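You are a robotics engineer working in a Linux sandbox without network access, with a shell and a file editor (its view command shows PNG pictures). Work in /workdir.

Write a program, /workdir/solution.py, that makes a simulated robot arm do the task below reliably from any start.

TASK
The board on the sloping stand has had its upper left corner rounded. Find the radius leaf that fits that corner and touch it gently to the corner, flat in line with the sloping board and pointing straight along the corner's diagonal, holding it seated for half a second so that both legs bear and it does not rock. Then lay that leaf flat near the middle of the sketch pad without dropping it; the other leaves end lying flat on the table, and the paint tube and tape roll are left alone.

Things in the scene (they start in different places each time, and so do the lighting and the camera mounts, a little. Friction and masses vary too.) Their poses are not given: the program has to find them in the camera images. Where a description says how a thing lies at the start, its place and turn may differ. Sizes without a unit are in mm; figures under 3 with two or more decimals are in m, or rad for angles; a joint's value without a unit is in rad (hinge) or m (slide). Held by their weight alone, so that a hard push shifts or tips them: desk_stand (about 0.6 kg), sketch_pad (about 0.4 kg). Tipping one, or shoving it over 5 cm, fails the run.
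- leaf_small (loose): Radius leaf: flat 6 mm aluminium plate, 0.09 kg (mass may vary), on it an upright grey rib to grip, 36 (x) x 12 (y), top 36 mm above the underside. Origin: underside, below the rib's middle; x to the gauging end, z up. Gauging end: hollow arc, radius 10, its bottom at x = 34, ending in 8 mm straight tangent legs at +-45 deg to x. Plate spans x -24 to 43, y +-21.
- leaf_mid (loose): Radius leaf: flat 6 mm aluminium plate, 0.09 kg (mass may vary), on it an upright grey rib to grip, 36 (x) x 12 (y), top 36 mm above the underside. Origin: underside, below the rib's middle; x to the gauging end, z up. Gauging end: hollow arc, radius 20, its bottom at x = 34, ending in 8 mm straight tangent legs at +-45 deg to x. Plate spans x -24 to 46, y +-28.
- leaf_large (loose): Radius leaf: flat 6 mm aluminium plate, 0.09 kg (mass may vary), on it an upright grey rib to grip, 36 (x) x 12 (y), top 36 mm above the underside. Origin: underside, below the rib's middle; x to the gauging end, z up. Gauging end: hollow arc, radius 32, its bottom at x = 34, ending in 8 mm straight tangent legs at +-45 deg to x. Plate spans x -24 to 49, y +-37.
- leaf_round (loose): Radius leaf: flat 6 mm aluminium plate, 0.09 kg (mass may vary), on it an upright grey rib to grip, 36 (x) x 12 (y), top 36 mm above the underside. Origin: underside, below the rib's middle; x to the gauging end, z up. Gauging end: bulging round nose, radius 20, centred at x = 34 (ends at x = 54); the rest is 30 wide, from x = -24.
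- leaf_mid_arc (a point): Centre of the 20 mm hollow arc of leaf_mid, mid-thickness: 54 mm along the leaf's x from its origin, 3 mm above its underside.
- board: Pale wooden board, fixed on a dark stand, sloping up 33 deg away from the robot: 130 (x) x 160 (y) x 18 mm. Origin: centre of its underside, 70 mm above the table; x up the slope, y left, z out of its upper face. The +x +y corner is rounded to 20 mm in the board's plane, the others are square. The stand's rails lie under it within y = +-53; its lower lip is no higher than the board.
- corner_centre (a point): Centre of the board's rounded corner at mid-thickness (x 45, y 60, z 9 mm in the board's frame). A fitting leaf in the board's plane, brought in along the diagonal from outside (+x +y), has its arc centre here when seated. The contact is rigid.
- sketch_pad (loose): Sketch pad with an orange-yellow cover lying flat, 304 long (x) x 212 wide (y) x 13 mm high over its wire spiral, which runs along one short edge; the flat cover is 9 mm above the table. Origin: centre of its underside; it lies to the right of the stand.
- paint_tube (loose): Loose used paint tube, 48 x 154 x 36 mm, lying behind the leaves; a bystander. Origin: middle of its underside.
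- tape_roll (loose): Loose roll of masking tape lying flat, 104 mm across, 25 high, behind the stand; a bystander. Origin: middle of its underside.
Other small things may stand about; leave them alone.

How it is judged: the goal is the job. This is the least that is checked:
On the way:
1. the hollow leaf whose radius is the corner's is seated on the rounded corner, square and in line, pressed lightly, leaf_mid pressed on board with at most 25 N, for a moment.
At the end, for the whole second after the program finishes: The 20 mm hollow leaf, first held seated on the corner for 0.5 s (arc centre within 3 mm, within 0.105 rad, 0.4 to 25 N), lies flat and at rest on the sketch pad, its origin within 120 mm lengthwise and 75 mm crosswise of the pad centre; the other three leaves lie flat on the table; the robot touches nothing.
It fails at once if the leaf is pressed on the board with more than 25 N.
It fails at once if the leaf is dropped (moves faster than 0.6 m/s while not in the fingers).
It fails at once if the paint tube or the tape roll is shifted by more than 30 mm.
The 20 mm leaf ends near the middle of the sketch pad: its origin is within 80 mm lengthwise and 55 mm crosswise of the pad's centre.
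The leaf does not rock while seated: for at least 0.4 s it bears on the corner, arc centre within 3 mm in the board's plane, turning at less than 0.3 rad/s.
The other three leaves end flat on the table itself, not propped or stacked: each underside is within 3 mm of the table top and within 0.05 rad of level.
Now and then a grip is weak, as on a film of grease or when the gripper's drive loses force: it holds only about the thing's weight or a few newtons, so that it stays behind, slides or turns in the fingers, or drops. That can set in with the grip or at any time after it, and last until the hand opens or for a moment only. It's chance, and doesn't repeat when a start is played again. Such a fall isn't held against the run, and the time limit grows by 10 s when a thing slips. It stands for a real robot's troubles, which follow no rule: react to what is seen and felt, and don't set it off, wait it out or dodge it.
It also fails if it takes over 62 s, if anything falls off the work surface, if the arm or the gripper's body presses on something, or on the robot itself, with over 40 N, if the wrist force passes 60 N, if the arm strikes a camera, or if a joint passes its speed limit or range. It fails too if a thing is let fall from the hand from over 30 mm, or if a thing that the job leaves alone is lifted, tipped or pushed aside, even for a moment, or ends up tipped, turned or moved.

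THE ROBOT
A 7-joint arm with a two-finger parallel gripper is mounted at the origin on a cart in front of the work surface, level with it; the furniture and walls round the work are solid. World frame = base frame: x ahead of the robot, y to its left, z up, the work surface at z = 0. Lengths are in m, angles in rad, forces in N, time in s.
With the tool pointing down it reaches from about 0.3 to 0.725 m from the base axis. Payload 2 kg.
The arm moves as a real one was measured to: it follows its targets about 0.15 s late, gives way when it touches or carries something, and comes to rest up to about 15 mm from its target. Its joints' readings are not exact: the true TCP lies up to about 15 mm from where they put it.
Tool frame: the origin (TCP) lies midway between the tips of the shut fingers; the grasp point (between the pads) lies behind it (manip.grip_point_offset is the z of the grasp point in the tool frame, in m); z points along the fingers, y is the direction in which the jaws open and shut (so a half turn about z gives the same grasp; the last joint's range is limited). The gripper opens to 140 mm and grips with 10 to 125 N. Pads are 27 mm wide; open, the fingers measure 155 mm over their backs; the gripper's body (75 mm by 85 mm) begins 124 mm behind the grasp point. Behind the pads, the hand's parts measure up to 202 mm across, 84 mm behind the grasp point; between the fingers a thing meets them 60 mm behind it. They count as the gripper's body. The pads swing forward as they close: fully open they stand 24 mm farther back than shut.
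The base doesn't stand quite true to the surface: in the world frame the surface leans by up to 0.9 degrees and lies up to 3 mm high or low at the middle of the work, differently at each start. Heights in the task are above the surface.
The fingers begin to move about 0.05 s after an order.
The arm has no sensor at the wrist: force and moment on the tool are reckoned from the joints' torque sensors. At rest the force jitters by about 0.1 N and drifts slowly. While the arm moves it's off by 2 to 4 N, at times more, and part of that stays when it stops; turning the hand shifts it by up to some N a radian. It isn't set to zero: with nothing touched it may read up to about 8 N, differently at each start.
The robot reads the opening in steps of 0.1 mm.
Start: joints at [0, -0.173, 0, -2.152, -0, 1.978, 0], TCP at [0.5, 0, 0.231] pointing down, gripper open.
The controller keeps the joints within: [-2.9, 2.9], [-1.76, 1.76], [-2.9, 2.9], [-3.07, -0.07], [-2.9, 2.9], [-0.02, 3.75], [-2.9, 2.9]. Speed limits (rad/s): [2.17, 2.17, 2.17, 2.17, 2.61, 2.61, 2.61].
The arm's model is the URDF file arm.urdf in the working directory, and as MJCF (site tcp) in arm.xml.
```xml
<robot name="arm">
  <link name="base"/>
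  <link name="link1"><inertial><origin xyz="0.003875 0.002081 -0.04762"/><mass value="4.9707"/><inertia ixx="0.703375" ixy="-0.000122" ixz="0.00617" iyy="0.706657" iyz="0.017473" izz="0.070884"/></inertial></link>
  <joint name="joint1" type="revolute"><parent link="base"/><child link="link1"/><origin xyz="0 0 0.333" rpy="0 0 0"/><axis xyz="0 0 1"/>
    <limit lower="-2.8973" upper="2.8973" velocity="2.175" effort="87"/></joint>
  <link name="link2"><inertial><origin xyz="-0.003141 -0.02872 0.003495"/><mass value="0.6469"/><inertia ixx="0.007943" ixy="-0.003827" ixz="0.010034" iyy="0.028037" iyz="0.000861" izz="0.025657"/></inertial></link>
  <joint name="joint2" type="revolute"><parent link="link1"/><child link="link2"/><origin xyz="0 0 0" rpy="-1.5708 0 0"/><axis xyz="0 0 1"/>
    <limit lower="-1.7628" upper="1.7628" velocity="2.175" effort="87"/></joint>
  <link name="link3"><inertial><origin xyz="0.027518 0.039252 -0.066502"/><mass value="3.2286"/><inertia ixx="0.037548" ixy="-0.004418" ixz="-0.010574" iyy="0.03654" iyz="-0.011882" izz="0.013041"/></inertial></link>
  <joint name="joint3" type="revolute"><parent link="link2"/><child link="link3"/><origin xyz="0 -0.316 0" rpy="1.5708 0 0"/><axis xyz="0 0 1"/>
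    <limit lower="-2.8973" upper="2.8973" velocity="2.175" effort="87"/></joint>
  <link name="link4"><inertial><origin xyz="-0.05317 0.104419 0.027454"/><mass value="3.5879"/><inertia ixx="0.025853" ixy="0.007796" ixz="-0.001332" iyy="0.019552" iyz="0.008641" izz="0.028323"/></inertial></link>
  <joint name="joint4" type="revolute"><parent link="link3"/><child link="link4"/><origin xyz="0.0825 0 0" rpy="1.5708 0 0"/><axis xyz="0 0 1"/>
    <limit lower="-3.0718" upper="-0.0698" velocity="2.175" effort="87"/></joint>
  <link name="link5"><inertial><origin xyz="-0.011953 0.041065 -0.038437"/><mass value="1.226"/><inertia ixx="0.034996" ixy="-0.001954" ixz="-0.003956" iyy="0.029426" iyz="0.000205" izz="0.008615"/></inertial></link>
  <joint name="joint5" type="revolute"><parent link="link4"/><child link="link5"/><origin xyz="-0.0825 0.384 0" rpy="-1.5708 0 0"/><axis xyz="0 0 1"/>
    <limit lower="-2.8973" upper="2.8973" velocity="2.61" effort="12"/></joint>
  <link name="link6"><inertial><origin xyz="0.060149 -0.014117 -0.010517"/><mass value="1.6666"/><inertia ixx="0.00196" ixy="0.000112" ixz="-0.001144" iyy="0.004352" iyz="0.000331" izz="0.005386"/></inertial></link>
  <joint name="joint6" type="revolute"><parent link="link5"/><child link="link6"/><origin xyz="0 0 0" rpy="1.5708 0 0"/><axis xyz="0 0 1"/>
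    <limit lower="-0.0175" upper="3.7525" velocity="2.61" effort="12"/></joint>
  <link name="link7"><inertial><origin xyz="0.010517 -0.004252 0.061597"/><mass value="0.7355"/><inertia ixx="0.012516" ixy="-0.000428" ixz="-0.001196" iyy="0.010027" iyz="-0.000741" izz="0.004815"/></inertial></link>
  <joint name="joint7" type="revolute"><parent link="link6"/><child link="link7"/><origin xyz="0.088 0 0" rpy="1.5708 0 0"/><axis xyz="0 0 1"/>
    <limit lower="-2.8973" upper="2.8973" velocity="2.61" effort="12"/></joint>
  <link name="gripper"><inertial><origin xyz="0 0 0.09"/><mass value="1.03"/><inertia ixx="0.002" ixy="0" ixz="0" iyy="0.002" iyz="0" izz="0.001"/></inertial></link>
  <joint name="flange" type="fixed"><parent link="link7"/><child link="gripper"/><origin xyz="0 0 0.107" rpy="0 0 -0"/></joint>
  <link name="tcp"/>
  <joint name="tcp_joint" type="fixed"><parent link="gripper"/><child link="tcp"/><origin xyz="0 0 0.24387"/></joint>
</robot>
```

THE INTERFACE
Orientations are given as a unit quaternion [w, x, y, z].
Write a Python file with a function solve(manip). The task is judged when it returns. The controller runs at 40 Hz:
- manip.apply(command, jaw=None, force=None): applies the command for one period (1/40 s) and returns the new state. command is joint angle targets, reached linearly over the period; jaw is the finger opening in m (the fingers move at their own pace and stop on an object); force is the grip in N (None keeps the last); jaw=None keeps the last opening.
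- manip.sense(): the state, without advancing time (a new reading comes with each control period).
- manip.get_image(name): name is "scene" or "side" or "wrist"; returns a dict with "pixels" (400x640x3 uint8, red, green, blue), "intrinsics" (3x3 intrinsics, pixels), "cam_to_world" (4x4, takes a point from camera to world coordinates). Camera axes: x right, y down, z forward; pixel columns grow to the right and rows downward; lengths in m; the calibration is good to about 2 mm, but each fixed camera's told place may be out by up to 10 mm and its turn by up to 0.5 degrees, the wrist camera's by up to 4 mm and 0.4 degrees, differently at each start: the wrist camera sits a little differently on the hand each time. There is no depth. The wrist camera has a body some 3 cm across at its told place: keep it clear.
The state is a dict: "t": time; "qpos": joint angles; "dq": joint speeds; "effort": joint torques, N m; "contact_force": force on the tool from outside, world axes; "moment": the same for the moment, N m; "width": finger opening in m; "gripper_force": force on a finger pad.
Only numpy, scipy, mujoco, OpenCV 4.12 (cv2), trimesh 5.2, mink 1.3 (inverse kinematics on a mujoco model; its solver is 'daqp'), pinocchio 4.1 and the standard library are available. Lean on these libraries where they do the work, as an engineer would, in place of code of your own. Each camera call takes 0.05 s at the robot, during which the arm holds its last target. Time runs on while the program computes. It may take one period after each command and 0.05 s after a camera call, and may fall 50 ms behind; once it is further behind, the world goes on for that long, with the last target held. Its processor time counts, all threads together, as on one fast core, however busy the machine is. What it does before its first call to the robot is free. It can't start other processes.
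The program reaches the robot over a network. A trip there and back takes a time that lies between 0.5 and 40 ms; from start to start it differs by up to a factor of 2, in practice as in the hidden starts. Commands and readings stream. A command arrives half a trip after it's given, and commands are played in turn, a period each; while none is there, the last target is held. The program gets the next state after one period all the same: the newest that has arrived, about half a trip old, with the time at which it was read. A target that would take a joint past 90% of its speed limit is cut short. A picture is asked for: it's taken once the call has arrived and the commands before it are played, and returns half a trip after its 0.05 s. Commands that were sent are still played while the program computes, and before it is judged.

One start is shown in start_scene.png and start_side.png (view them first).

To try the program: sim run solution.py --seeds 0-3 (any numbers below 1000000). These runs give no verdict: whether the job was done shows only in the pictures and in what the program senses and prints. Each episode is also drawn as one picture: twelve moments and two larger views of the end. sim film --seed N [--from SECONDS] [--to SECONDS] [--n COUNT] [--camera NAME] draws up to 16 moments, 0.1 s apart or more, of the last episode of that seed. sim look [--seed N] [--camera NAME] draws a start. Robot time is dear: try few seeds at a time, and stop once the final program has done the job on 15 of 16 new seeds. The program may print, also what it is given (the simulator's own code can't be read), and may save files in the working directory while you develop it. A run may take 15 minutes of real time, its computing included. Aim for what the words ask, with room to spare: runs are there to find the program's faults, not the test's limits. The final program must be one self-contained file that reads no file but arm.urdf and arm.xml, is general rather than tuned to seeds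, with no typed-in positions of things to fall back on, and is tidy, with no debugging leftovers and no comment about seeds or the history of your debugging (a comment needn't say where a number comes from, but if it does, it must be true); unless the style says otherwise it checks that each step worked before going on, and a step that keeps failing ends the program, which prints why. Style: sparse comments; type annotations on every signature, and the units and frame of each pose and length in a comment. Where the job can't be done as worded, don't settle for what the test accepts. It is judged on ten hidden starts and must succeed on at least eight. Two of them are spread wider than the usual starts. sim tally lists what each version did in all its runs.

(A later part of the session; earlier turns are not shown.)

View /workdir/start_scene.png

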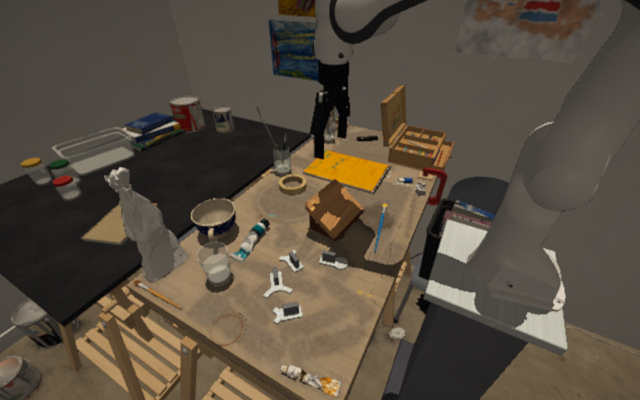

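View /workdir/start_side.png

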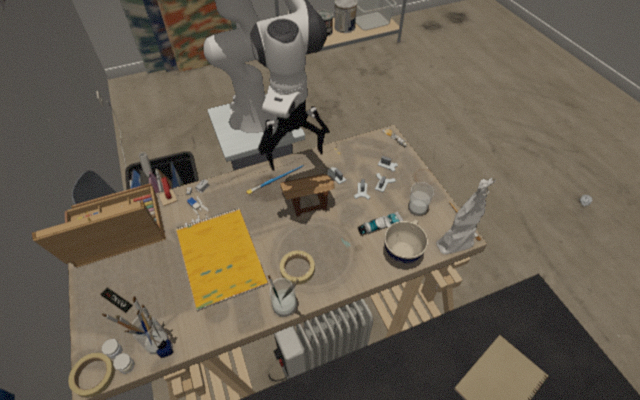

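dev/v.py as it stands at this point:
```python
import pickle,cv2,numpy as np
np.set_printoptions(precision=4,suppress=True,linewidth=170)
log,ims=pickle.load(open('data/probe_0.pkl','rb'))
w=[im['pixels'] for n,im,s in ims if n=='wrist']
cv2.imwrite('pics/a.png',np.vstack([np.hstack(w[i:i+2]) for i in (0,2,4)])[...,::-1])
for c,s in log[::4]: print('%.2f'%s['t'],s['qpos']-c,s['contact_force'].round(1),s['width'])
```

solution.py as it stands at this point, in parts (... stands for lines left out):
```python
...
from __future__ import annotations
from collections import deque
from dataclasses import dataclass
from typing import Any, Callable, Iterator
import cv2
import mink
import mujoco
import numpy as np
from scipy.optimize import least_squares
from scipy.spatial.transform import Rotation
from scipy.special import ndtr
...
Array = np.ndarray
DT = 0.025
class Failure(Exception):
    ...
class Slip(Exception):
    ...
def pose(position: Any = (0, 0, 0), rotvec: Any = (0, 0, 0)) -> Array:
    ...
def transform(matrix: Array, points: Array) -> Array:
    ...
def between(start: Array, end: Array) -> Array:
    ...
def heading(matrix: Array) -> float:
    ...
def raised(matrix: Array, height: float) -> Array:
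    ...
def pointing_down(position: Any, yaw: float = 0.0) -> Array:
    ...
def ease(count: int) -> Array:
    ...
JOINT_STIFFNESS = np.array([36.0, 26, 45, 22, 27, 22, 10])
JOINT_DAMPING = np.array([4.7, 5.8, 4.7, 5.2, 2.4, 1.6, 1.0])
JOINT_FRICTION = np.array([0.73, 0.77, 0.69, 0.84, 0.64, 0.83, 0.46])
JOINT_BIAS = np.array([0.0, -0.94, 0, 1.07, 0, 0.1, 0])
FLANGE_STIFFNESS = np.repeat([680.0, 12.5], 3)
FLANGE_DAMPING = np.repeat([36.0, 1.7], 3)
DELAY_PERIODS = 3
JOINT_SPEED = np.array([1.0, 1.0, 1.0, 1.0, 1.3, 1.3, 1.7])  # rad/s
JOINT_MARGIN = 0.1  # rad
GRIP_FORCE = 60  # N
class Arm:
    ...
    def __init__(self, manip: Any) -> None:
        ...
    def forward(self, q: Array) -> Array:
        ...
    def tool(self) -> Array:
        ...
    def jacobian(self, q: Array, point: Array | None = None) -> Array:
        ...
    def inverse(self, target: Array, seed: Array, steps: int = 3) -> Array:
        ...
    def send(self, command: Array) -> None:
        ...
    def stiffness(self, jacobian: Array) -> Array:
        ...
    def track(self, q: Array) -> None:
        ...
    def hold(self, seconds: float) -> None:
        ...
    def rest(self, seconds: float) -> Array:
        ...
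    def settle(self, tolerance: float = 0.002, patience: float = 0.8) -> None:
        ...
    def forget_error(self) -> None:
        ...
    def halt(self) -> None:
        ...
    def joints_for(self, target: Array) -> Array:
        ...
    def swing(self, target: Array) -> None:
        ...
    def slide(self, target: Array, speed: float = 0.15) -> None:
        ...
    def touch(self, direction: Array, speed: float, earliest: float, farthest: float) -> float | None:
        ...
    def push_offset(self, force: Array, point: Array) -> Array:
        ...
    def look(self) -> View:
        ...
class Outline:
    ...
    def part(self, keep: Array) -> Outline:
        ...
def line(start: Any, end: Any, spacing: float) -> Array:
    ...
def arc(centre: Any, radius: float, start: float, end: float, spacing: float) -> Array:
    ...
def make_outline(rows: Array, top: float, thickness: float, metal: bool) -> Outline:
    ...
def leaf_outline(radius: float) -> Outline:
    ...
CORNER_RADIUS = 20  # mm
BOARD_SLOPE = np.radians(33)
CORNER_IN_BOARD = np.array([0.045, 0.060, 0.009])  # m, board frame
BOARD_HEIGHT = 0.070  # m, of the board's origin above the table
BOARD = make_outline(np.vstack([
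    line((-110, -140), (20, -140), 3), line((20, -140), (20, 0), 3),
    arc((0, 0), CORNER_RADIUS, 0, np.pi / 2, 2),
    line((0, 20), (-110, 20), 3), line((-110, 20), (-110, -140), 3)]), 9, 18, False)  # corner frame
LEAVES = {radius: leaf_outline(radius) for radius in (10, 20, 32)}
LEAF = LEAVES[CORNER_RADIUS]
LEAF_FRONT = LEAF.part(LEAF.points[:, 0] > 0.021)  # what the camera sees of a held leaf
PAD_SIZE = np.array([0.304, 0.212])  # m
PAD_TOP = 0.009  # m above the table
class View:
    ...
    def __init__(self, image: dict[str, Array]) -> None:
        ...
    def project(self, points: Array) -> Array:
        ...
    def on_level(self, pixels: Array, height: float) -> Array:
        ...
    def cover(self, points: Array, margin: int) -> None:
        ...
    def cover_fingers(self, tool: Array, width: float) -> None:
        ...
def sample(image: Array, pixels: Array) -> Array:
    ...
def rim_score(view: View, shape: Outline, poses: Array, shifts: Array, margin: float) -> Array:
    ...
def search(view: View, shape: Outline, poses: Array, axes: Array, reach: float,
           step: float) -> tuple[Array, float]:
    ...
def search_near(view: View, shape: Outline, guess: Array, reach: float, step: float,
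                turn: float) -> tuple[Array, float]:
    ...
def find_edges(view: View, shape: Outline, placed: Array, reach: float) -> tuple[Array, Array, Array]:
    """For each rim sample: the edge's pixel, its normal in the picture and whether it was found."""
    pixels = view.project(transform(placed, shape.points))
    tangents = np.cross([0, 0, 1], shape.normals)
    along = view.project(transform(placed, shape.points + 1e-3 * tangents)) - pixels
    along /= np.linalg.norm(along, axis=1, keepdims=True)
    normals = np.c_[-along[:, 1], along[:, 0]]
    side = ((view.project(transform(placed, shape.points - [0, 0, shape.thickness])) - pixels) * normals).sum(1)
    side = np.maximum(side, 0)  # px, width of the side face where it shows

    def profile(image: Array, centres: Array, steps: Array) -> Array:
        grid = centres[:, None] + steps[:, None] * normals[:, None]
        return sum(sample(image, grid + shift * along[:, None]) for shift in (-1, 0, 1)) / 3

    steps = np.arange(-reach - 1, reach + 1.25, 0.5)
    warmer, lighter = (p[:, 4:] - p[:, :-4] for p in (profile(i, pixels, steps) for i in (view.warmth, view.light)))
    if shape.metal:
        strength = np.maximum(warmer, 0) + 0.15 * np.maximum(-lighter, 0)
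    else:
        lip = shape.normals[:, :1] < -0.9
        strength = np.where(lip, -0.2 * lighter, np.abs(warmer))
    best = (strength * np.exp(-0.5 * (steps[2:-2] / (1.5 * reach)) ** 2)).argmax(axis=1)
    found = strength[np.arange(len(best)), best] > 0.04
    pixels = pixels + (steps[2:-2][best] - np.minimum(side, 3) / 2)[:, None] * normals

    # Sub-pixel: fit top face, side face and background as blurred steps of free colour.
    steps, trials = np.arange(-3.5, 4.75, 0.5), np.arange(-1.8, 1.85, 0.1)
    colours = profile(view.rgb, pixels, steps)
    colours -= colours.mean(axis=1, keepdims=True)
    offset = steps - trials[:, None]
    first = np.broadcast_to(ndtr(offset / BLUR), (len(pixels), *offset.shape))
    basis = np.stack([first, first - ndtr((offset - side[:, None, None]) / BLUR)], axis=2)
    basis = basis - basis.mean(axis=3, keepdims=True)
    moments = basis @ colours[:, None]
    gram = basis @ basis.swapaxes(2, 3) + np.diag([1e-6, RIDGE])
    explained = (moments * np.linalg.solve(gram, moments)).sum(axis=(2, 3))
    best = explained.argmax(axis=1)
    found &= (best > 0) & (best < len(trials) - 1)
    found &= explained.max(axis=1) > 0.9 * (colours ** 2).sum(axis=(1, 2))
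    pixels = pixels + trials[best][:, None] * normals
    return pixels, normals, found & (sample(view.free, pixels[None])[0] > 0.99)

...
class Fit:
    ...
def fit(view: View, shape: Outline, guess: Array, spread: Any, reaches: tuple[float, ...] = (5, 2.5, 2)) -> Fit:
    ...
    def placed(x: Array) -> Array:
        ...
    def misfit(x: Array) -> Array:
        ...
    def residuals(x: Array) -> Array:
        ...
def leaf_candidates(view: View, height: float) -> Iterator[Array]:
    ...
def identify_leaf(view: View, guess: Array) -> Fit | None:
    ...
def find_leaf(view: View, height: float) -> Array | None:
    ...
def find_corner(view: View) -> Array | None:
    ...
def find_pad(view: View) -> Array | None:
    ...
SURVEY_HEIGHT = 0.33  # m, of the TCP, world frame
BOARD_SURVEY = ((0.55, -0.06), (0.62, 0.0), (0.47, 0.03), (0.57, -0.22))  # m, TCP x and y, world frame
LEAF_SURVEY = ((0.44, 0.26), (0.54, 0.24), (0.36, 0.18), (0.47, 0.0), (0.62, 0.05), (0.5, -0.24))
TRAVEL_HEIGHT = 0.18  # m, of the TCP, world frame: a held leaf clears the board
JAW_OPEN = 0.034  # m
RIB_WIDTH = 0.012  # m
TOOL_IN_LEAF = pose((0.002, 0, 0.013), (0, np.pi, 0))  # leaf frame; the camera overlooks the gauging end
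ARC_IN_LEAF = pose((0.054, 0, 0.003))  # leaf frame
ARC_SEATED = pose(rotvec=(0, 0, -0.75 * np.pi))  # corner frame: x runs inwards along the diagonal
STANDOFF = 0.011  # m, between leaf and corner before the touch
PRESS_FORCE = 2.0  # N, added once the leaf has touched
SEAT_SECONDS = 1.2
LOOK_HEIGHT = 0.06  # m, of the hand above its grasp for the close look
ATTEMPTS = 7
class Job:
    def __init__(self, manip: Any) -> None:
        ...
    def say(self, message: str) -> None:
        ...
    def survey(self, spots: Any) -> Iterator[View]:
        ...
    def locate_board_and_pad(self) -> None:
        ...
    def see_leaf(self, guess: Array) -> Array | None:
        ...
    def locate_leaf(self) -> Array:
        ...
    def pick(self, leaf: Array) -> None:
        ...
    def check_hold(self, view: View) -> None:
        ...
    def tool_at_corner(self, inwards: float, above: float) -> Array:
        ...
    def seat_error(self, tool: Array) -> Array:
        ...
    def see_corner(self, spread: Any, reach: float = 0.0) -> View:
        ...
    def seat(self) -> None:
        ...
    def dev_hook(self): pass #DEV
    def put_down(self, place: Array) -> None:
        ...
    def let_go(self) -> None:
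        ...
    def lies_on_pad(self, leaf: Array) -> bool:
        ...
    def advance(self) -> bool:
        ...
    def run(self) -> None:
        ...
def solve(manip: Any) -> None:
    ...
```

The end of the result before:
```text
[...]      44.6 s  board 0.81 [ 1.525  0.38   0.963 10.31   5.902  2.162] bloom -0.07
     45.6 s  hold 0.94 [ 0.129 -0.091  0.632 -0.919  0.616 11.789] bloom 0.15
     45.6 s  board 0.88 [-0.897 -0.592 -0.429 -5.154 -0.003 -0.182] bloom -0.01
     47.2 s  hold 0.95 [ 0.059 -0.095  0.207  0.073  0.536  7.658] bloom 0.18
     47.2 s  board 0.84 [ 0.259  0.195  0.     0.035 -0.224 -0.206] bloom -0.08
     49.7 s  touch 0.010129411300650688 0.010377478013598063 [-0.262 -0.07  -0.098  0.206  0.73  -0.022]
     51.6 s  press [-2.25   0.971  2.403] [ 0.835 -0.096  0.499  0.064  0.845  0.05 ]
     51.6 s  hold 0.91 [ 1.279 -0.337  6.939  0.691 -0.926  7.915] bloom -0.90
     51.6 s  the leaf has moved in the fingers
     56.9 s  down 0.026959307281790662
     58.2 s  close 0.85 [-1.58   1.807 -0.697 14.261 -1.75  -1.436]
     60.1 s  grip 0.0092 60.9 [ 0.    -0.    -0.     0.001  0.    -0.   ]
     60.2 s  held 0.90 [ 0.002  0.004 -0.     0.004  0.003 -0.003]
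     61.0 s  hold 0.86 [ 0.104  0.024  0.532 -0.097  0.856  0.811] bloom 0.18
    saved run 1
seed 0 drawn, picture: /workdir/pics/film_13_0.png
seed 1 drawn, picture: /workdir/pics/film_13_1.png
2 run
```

```bash
cd /workdir; python - <<'E'
exec(open('dev/show.py').read())
out=[];full=[]
for r,ts in((2,(63.7,66.3,70.8)),(1,(12.4,15.0,19.4))):
    log,ims,fits=load(r)
    for t in ts:
        i,n,g,sp,a,P,sh=[f for f in fits if abs(ims[f[0]][2]['t']-t)<.15][0]
        v=mkview(ims,i); f=fit(v,SH[n],g,sp,*a); out.append(crop(v,SH[n],f,5,(128,90))); full.append(ims[i][1]['pixels'])
    t0=ts[-1]
    for c,s in log[::3]:
        if t0-3<s['t']<t0: T=arm.forward(s['qpos']); print('%.2f'%s['t'],s['width'],round(s['gripper_force'],1),s['contact_force']@(v.tool[:3,:3]*[-1,1,-1]),between(v.tool,T)[:3]*1000*[-1,1,-1])
cv2.imwrite('pics/a.png',np.vstack([np.hstack(x) for x in(out[:3],full[:3],out[3:],full[3:])])[...,::-1])
E
```

View /workdir/pics/a.png

```text
67.88 0.009170000000000001 61.0 [ 0.098 -2.719 -4.014] [-6.481 -0.101 -0.359]
67.95 0.009170000000000001 61.0 [ 0.517 -2.753 -2.952] [-6.056 -0.112 -0.383]
68.03 0.009170000000000001 61.0 [ 2.016 -4.423 -3.092] [-5.714 -0.167 -0.328]
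68.10 0.009170000000000001 61.0 [ 1.656 -5.24  -2.827] [-5.408 -0.222 -0.244]
68.17 0.009170000000000001 61.0 [ 0.863 -4.309 -3.64 ] [-5.085 -0.201 -0.186]
68.25 0.009170000000000001 61.0 [ 1.893 -2.921 -3.914] [-4.716 -0.084 -0.155]
68.33 0.009170000000000001 61.0 [ 1.694 -2.965 -5.213] [-4.247  0.023 -0.208]
68.40 0.009170000000000001 61.0 [ 0.984 -3.177 -5.265] [-3.827  0.01  -0.239]
68.47 0.009170000000000001 61.0 [ 1.12  -3.39  -5.588] [-3.426 -0.049 -0.279]
68.55 0.009170000000000001 61.0 [ 2.563 -3.188 -4.687] [-3.134 -0.169 -0.277]
68.62 0.009170000000000001 61.0 [ 2.207 -3.24  -4.571] [-2.84  -0.222 -0.257]
68.70 0.009170000000000001 61.0 [ 2.886 -3.606 -4.69 ] [-2.428 -0.157 -0.283]
68.78 0.009170000000000001 61.0 [ 1.808 -4.856 -4.289] [-2.408 -0.081 -0.174]
68.85 0.009170000000000001 61.0 [ 1.275 -5.364 -4.311] [-2.325 -0.086 -0.078]
68.92 0.009170000000000001 61.0 [ 1.269 -5.269 -3.787] [-2.3   -0.068  0.031]
69.00 0.009170000000000001 61.0 [ 0.974 -5.816 -4.165] [-2.291 -0.027  0.12 ]
69.08 0.009170000000000001 61.0 [ 1.074 -5.455 -4.513] [-2.293 -0.012  0.164]
69.15 0.009170000000000001 61.0 [ 0.958 -5.476 -4.804] [-2.288 -0.02   0.17 ]
69.22 0.009170000000000001 61.0 [ 0.989 -5.343 -4.716] [-2.295 -0.038  0.175]
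69.30 0.009170000000000001 61.0 [ 0.986 -5.49  -4.85 ] [-2.288 -0.014  0.176]
69.38 0.009170000000000001 61.0 [ 0.636 -5.524 -4.559] [-2.259 -0.057  0.164]
69.45 0.009170000000000001 61.0 [-0.266 -5.215 -4.631] [-2.111 -0.017  0.155]
69.53 0.009170000000000001 61.0 [ 0.727 -4.934 -5.92 ] [-1.787 -0.031  0.162]
69.60 0.009170000000000001 61.0 [-0.438 -5.125 -5.663] [-1.153 -0.018  0.117]
69.67 0.009170000000000001 61.0 [ 0.597 -3.746 -5.719] [-0.382 -0.011  0.001]
69.75 0.009170000000000001 61.0 [-0.309 -3.672 -5.959] [-0.05   0.004 -0.022]
69.83 0.009170000000000001 61.0 [-0.88  -4.372 -5.807] [-0.015  0.024  0.008]
69.90 0.009170000000000001 61.0 [-0.984 -4.044 -5.91 ] [0.006 0.008 0.003]
69.97 0.009170000000000001 61.0 [-0.955 -4.319 -5.647] [ 0.028  0.016 -0.005]
70.05 0.009170000000000001 61.0 [-0.997 -4.254 -5.754] [ 0.016  0.002 -0.006]
70.12 0.009170000000000001 61.0 [-0.945 -4.327 -5.87 ] [-0.001  0.005 -0.   ]
70.20 0.009170000000000001 61.0 [-0.787 -4.182 -5.926] [ 0.028 -0.024 -0.007]
70.28 0.009170000000000001 61.0 [-0.82  -4.244 -5.8  ] [-0.008  0.001  0.005]
70.35 0.009170000000000001 61.0 [-0.757 -4.24  -5.856] [ 0.018  0.003 -0.006]
70.42 0.009170000000000001 61.0 [-0.867 -4.078 -5.734] [-0.001  0.007  0.006]
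70.50 0.009170000000000001 61.0 [-0.948 -4.216 -5.594] [ 0.023  0.001 -0.008]
70.58 0.009170000000000001 61.0 [-1.168 -4.083 -5.738] [-0.012 -0.004  0.006]
70.65 0.009170000000000001 61.0 [-0.97  -4.119 -5.59 ] [-0.01   0.002  0.011]
70.72 0.009170000000000001 61.0 [-0.899 -4.118 -5.623] [-0.001 -0.001  0.004]
16.44 0.009170000000000001 61.0 [ 1.14  -0.435  0.621] [-5.712  0.154 -0.477]
16.52 0.009170000000000001 61.0 [ 0.877 -0.863  0.649] [-5.376  0.238 -0.433]
16.59 0.009170000000000001 61.0 [ 0.347 -0.735  0.48 ] [-4.892  0.176 -0.519]
16.67 0.009170000000000001 61.0 [ 0.33  -1.546  1.616] [-4.468  0.083 -0.605]
16.74 0.009170000000000001 61.0 [ 0.446 -0.903  1.517] [-4.09   0.033 -0.667]
16.82 0.009170000000000001 61.0 [ 1.405 -0.806  1.106] [-3.707 -0.003 -0.729]
16.89 0.009170000000000001 61.0 [ 0.846 -0.631  0.274] [-3.396  0.131 -0.715]
16.97 0.009170000000000001 61.0 [ 1.281 -0.949  0.71 ] [-3.112  0.255 -0.645]
17.04 0.009170000000000001 61.0 [ 0.873 -0.348  1.08 ] [-2.666  0.161 -0.583]
17.12 0.009170000000000001 61.0 [ 0.501 -0.716  0.313] [-2.254  0.076 -0.506]
17.19 0.009170000000000001 61.0 [-0.986 -1.658  0.13 ] [-1.871  0.034 -0.46 ]
17.27 0.009170000000000001 61.0 [-0.348 -1.124  0.819] [-1.473  0.023 -0.506]
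17.34 0.009170000000000001 61.0 [-0.023 -1.154 -0.863] [-1.271  0.127 -0.523]
17.42 0.009170000000000001 61.0 [-0.579 -0.882 -0.585] [-1.215  0.001 -0.543]
17.49 0.009170000000000001 61.0 [-0.824 -0.347 -0.465] [-1.185 -0.035 -0.537]
17.57 0.009170000000000001 61.0 [-0.76  -0.62  -0.546] [-1.16  -0.066 -0.493]
17.64 0.009170000000000001 61.0 [-0.9   -0.86  -0.794] [-1.145 -0.044 -0.431]
17.72 0.009170000000000001 61.0 [-0.977 -1.228 -1.006] [-1.176 -0.049 -0.372]
17.79 0.009170000000000001 61.0 [-1.467 -1.257 -0.811] [-1.156 -0.067 -0.352]
17.87 0.009170000000000001 61.0 [-1.606 -1.173 -0.719] [-1.13  -0.05  -0.342]
17.94 0.009170000000000001 61.0 [-1.649 -1.255 -0.434] [-1.154 -0.061 -0.336]
18.02 0.009170000000000001 61.0 [-2.076 -1.478 -0.331] [-1.11  -0.088 -0.346]
18.09 0.009170000000000001 61.0 [-2.681 -1.2   -0.458] [-1.005 -0.115 -0.349]
18.17 0.009170000000000001 61.0 [-2.534 -0.308  0.601] [-0.807 -0.128 -0.314]
18.24 0.009170000000000001 61.0 [-1.745  0.682  0.815] [-0.483 -0.093 -0.215]
18.32 0.009170000000000001 61.0 [-1.115  0.874  0.645] [-0.205 -0.007 -0.082]
18.39 0.009170000000000001 61.0 [-1.685  0.507  1.159] [-0.054 -0.023 -0.019]
18.47 0.009170000000000001 61.0 [-1.305  0.253  1.401] [-0.007 -0.02  -0.005]
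18.54 0.009170000000000001 61.0 [-1.462  0.108  1.236] [-0.023 -0.028 -0.002]
18.62 0.009170000000000001 61.0 [-1.52   0.14   1.077] [-0.025 -0.025 -0.002]
18.69 0.009170000000000001 61.0 [-1.39   0.239  1.022] [-0.004 -0.003  0.003]
18.77 0.009170000000000001 61.0 [-1.548  0.178  1.13 ] [ 0.006 -0.025 -0.006]
18.84 0.009170000000000001 61.0 [-1.314  0.125  1.178] [-0.023 -0.013  0.003]
18.92 0.009170000000000001 61.0 [-1.143  0.298  1.208] [ 0.024 -0.011 -0.005]
18.99 0.009170000000000001 61.0 [-1.285  0.382  1.102] [-0.011 -0.008  0.001]
19.07 0.009170000000000001 61.0 [-1.175  0.394  1.259] [ 0.003 -0.049 -0.009]
19.14 0.009170000000000001 61.0 [-1.203  0.484  1.26 ] [ 0.001 -0.033 -0.012]
19.22 0.009170000000000001 61.0 [-1.031  0.455  1.174] [-0.02  -0.001  0.007]
19.29 0.009170000000000001 61.0 [-1.189  0.395  0.98 ] [ 0.02  -0.046 -0.019]
19.37 0.009170000000000001 61.0 [-1.047  0.473  1.111] [-0.007 -0.009  0.003]
```

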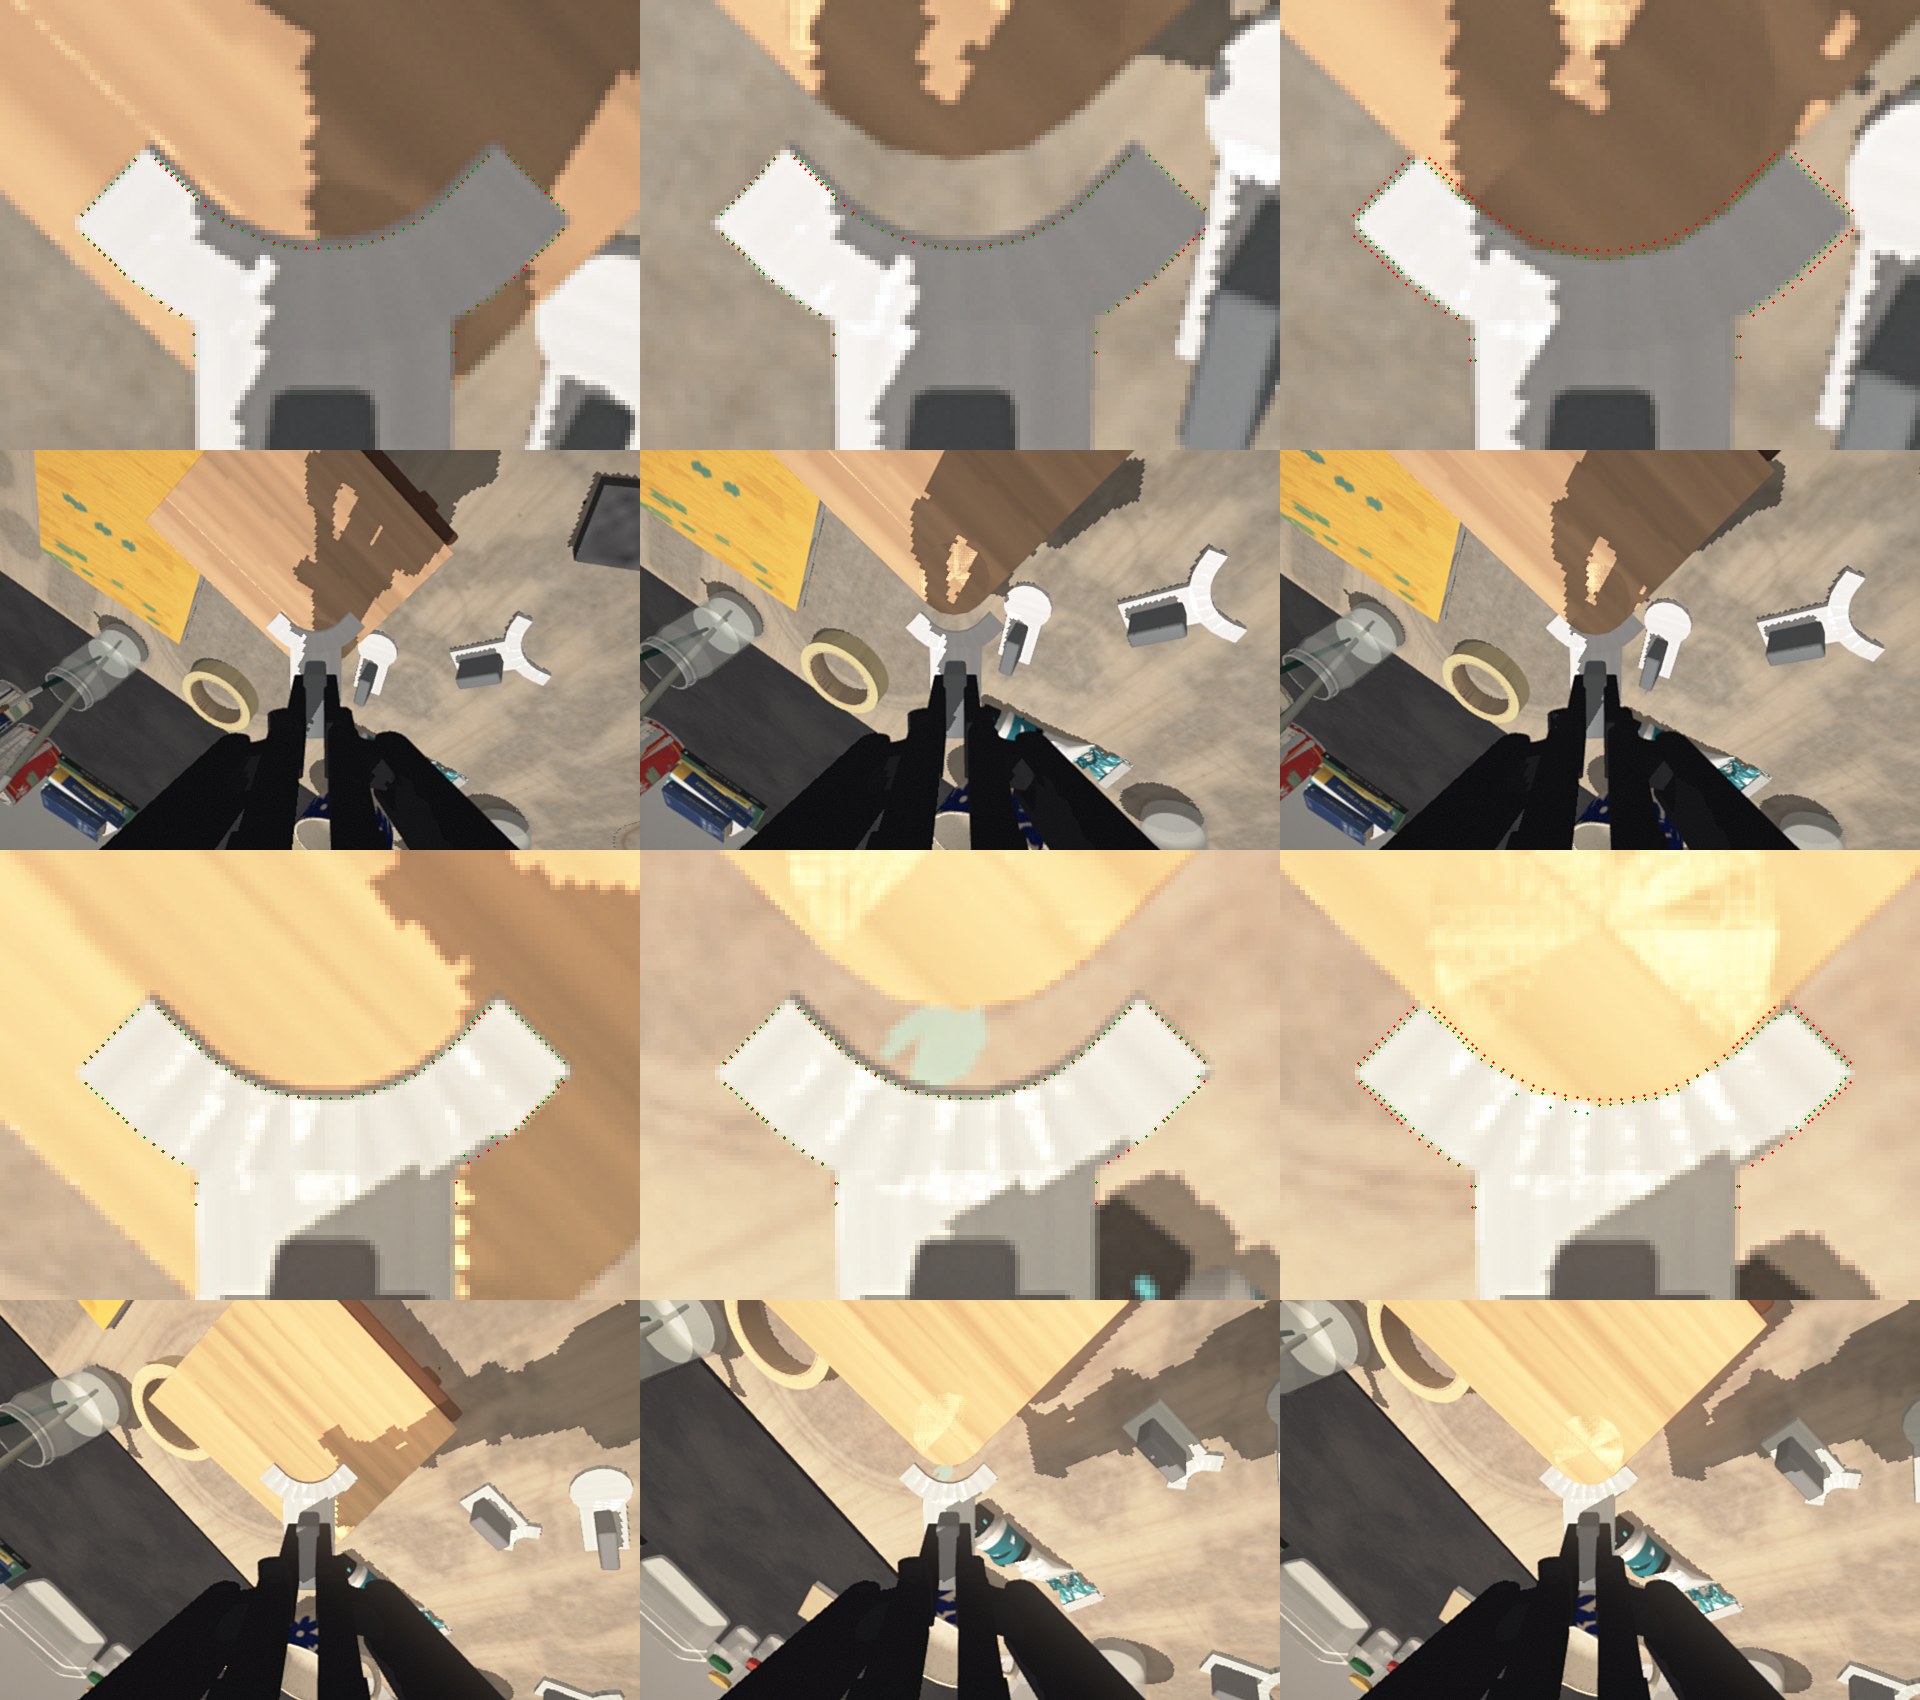

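```bash
cd /workdir; python - <<'E'
exec(open('dev/ed.py').read())
sub(("profile(view.rgb, pixels, steps)","profile(view.rgb**GAMMA, pixels, steps)"),("BLUR=0.8;","GAMMA=1;BLUR=0.8;"))
E
cat > dev/tune.py <<'E'
exec(open('dev/show.py').read())
data=[]
for r in (1,2):
    log,ims,fits=load(r); grip=0
    for i,n,g,sp,a,P,sh in fits:
        if n==len(LEAF_FRONT.points):
            if sp[0]==.003: grip+=1
            t=ims[i][2]['t']
            if (r==1 and(19<t<20 or 51<t<52)) or (r==2 and (70<t<71 or 37<t<38)): continue
            data.append(((r,grip),mkview(ims,i),P,t))
def ev(verbose=False):
    g={};bl=[];rs=[]
    for k,v,P,t in data:
        f=fit(v,LEAF_FRONT,P,[.003,.003,.01,.0005,.0005,.02],(2,2)); p=(np.linalg.inv(v.tool)@f.pose@pose((.036,0,.006)))[:3,3]*1000
        g.setdefault(k,[]).append(p); bl.append(f.dbg[3]); rs.append(f.dbg[2][f.agrees].std())
        if verbose: print(k,round(t,1),p,round(bl[-1],2),round(rs[-1],2),round(f.share,2))
    d=np.vstack([np.array(x)-np.mean(x,0) for x in g.values()])
    return d.std(0),np.mean(bl).round(2),np.std(bl).round(2),np.mean(rs).round(3)
if __name__=='__main__':
  for G in (1,1.6,2.2,3):
    for B in (.6,.8,1.):
      for R in (.002,.05):
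        S.GAMMA,S.BLUR,S.RIDGE=G,B,R; print(G,B,R,ev())
E
python dev/tune.py
python - <<'E'
exec(open('dev/show.py').read())
for r,ts in((2,(66.3,70.8)),(1,(15.0,19.4)),(1,(47.2,51.6))):
    log,ims,fits=load(r)
    i,n,g,sp,a,P,sh=[f for f in fits if abs(ims[f[0]][2]['t']-ts[0])<.15][1]
    i2,_,L,*_=[f for f in fits if abs(ims[f[0]][2]['t']-ts[1])<.15][0]
    v=mkview(ims,i2); v.cover(transform(L,LEAF.points),6); f=fit(v,BOARD,P,sp); print(between(P@ARC_SEATED,f.pose@ARC_SEATED)*1000,f.share)
    j=[k for k in range(i2+1,len(ims))][0]
E
```

```text
1 0.6 0.002 (array([0.179, 0.16 , 0.416]), np.float64(0.15), np.float64(0.11), np.float64(0.162))
1 0.6 0.05 (array([0.242, 0.14 , 0.656]), np.float64(0.19), np.float64(0.13), np.float64(0.157))
1 0.8 0.002 (array([0.291, 0.177, 0.824]), np.float64(0.11), np.float64(0.16), np.float64(0.183))
1 0.8 0.05 (array([0.258, 0.148, 0.797]), np.float64(0.2), np.float64(0.14), np.float64(0.178))
1 1.0 0.002 (array([0.395, 0.192, 1.31 ]), np.float64(0.08), np.float64(0.22), np.float64(0.199))
1 1.0 0.05 (array([0.295, 0.154, 1.019]), np.float64(0.24), np.float64(0.16), np.float64(0.189))
1.6 0.6 0.002 (array([0.175, 0.159, 0.396]), np.float64(0.13), np.float64(0.11), np.float64(0.155))
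1.6 0.6 0.05 (array([0.239, 0.139, 0.617]), np.float64(0.17), np.float64(0.12), np.float64(0.151))
1.6 0.8 0.002 (array([0.318, 0.181, 0.874]), np.float64(0.09), np.float64(0.14), np.float64(0.172))
1.6 0.8 0.05 (array([0.269, 0.14 , 0.787]), np.float64(0.19), np.float64(0.14), np.float64(0.167))
1.6 1.0 0.002 (array([0.388, 0.19 , 1.276]), np.float64(0.06), np.float64(0.21), np.float64(0.194))
1.6 1.0 0.05 (array([0.288, 0.143, 0.909]), np.float64(0.23), np.float64(0.16), np.float64(0.183))
2.2 0.6 0.002 (array([0.168, 0.159, 0.396]), np.float64(0.1), np.float64(0.1), np.float64(0.151))
2.2 0.6 0.05 (array([0.24 , 0.138, 0.583]), np.float64(0.15), np.float64(0.11), np.float64(0.144))
2.2 0.8 0.002 (array([0.354, 0.178, 1.001]), np.float64(0.08), np.float64(0.13), np.float64(0.164))
2.2 0.8 0.05 (array([0.265, 0.138, 0.751]), np.float64(0.17), np.float64(0.13), np.float64(0.159))
2.2 1.0 0.002 (array([0.39 , 0.176, 1.344]), np.float64(0.08), np.float64(0.18), np.float64(0.191))
2.2 1.0 0.05 (array([0.289, 0.138, 0.89 ]), np.float64(0.21), np.float64(0.15), np.float64(0.174))
3 0.6 0.002 (array([0.167, 0.156, 0.418]), np.float64(0.07), np.float64(0.1), np.float64(0.15))
3 0.6 0.05 (array([0.231, 0.139, 0.533]), np.float64(0.12), np.float64(0.1), np.float64(0.139))
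3 0.8 0.002 (array([0.406, 0.178, 1.273]), np.float64(0.08), np.float64(0.13), np.float64(0.16))
3 0.8 0.05 (array([0.256, 0.139, 0.703]), np.float64(0.14), np.float64(0.12), np.float64(0.153))
3 1.0 0.002 (array([0.496, 0.205, 1.776]), np.float64(0.11), np.float64(0.18), np.float64(0.18))
3 1.0 0.05 (array([0.286, 0.139, 0.853]), np.float64(0.18), np.float64(0.14), np.float64(0.163))
[ 2.431 -0.073  0.004 -0.098  0.026  6.601] 0.92
[ 0.983 -0.14   0.004 -0.066 -0.258  2.111] 0.8783783783783784
[ 1.066 -0.212  0.007 -0.131 -0.309  2.708] 0.88
```

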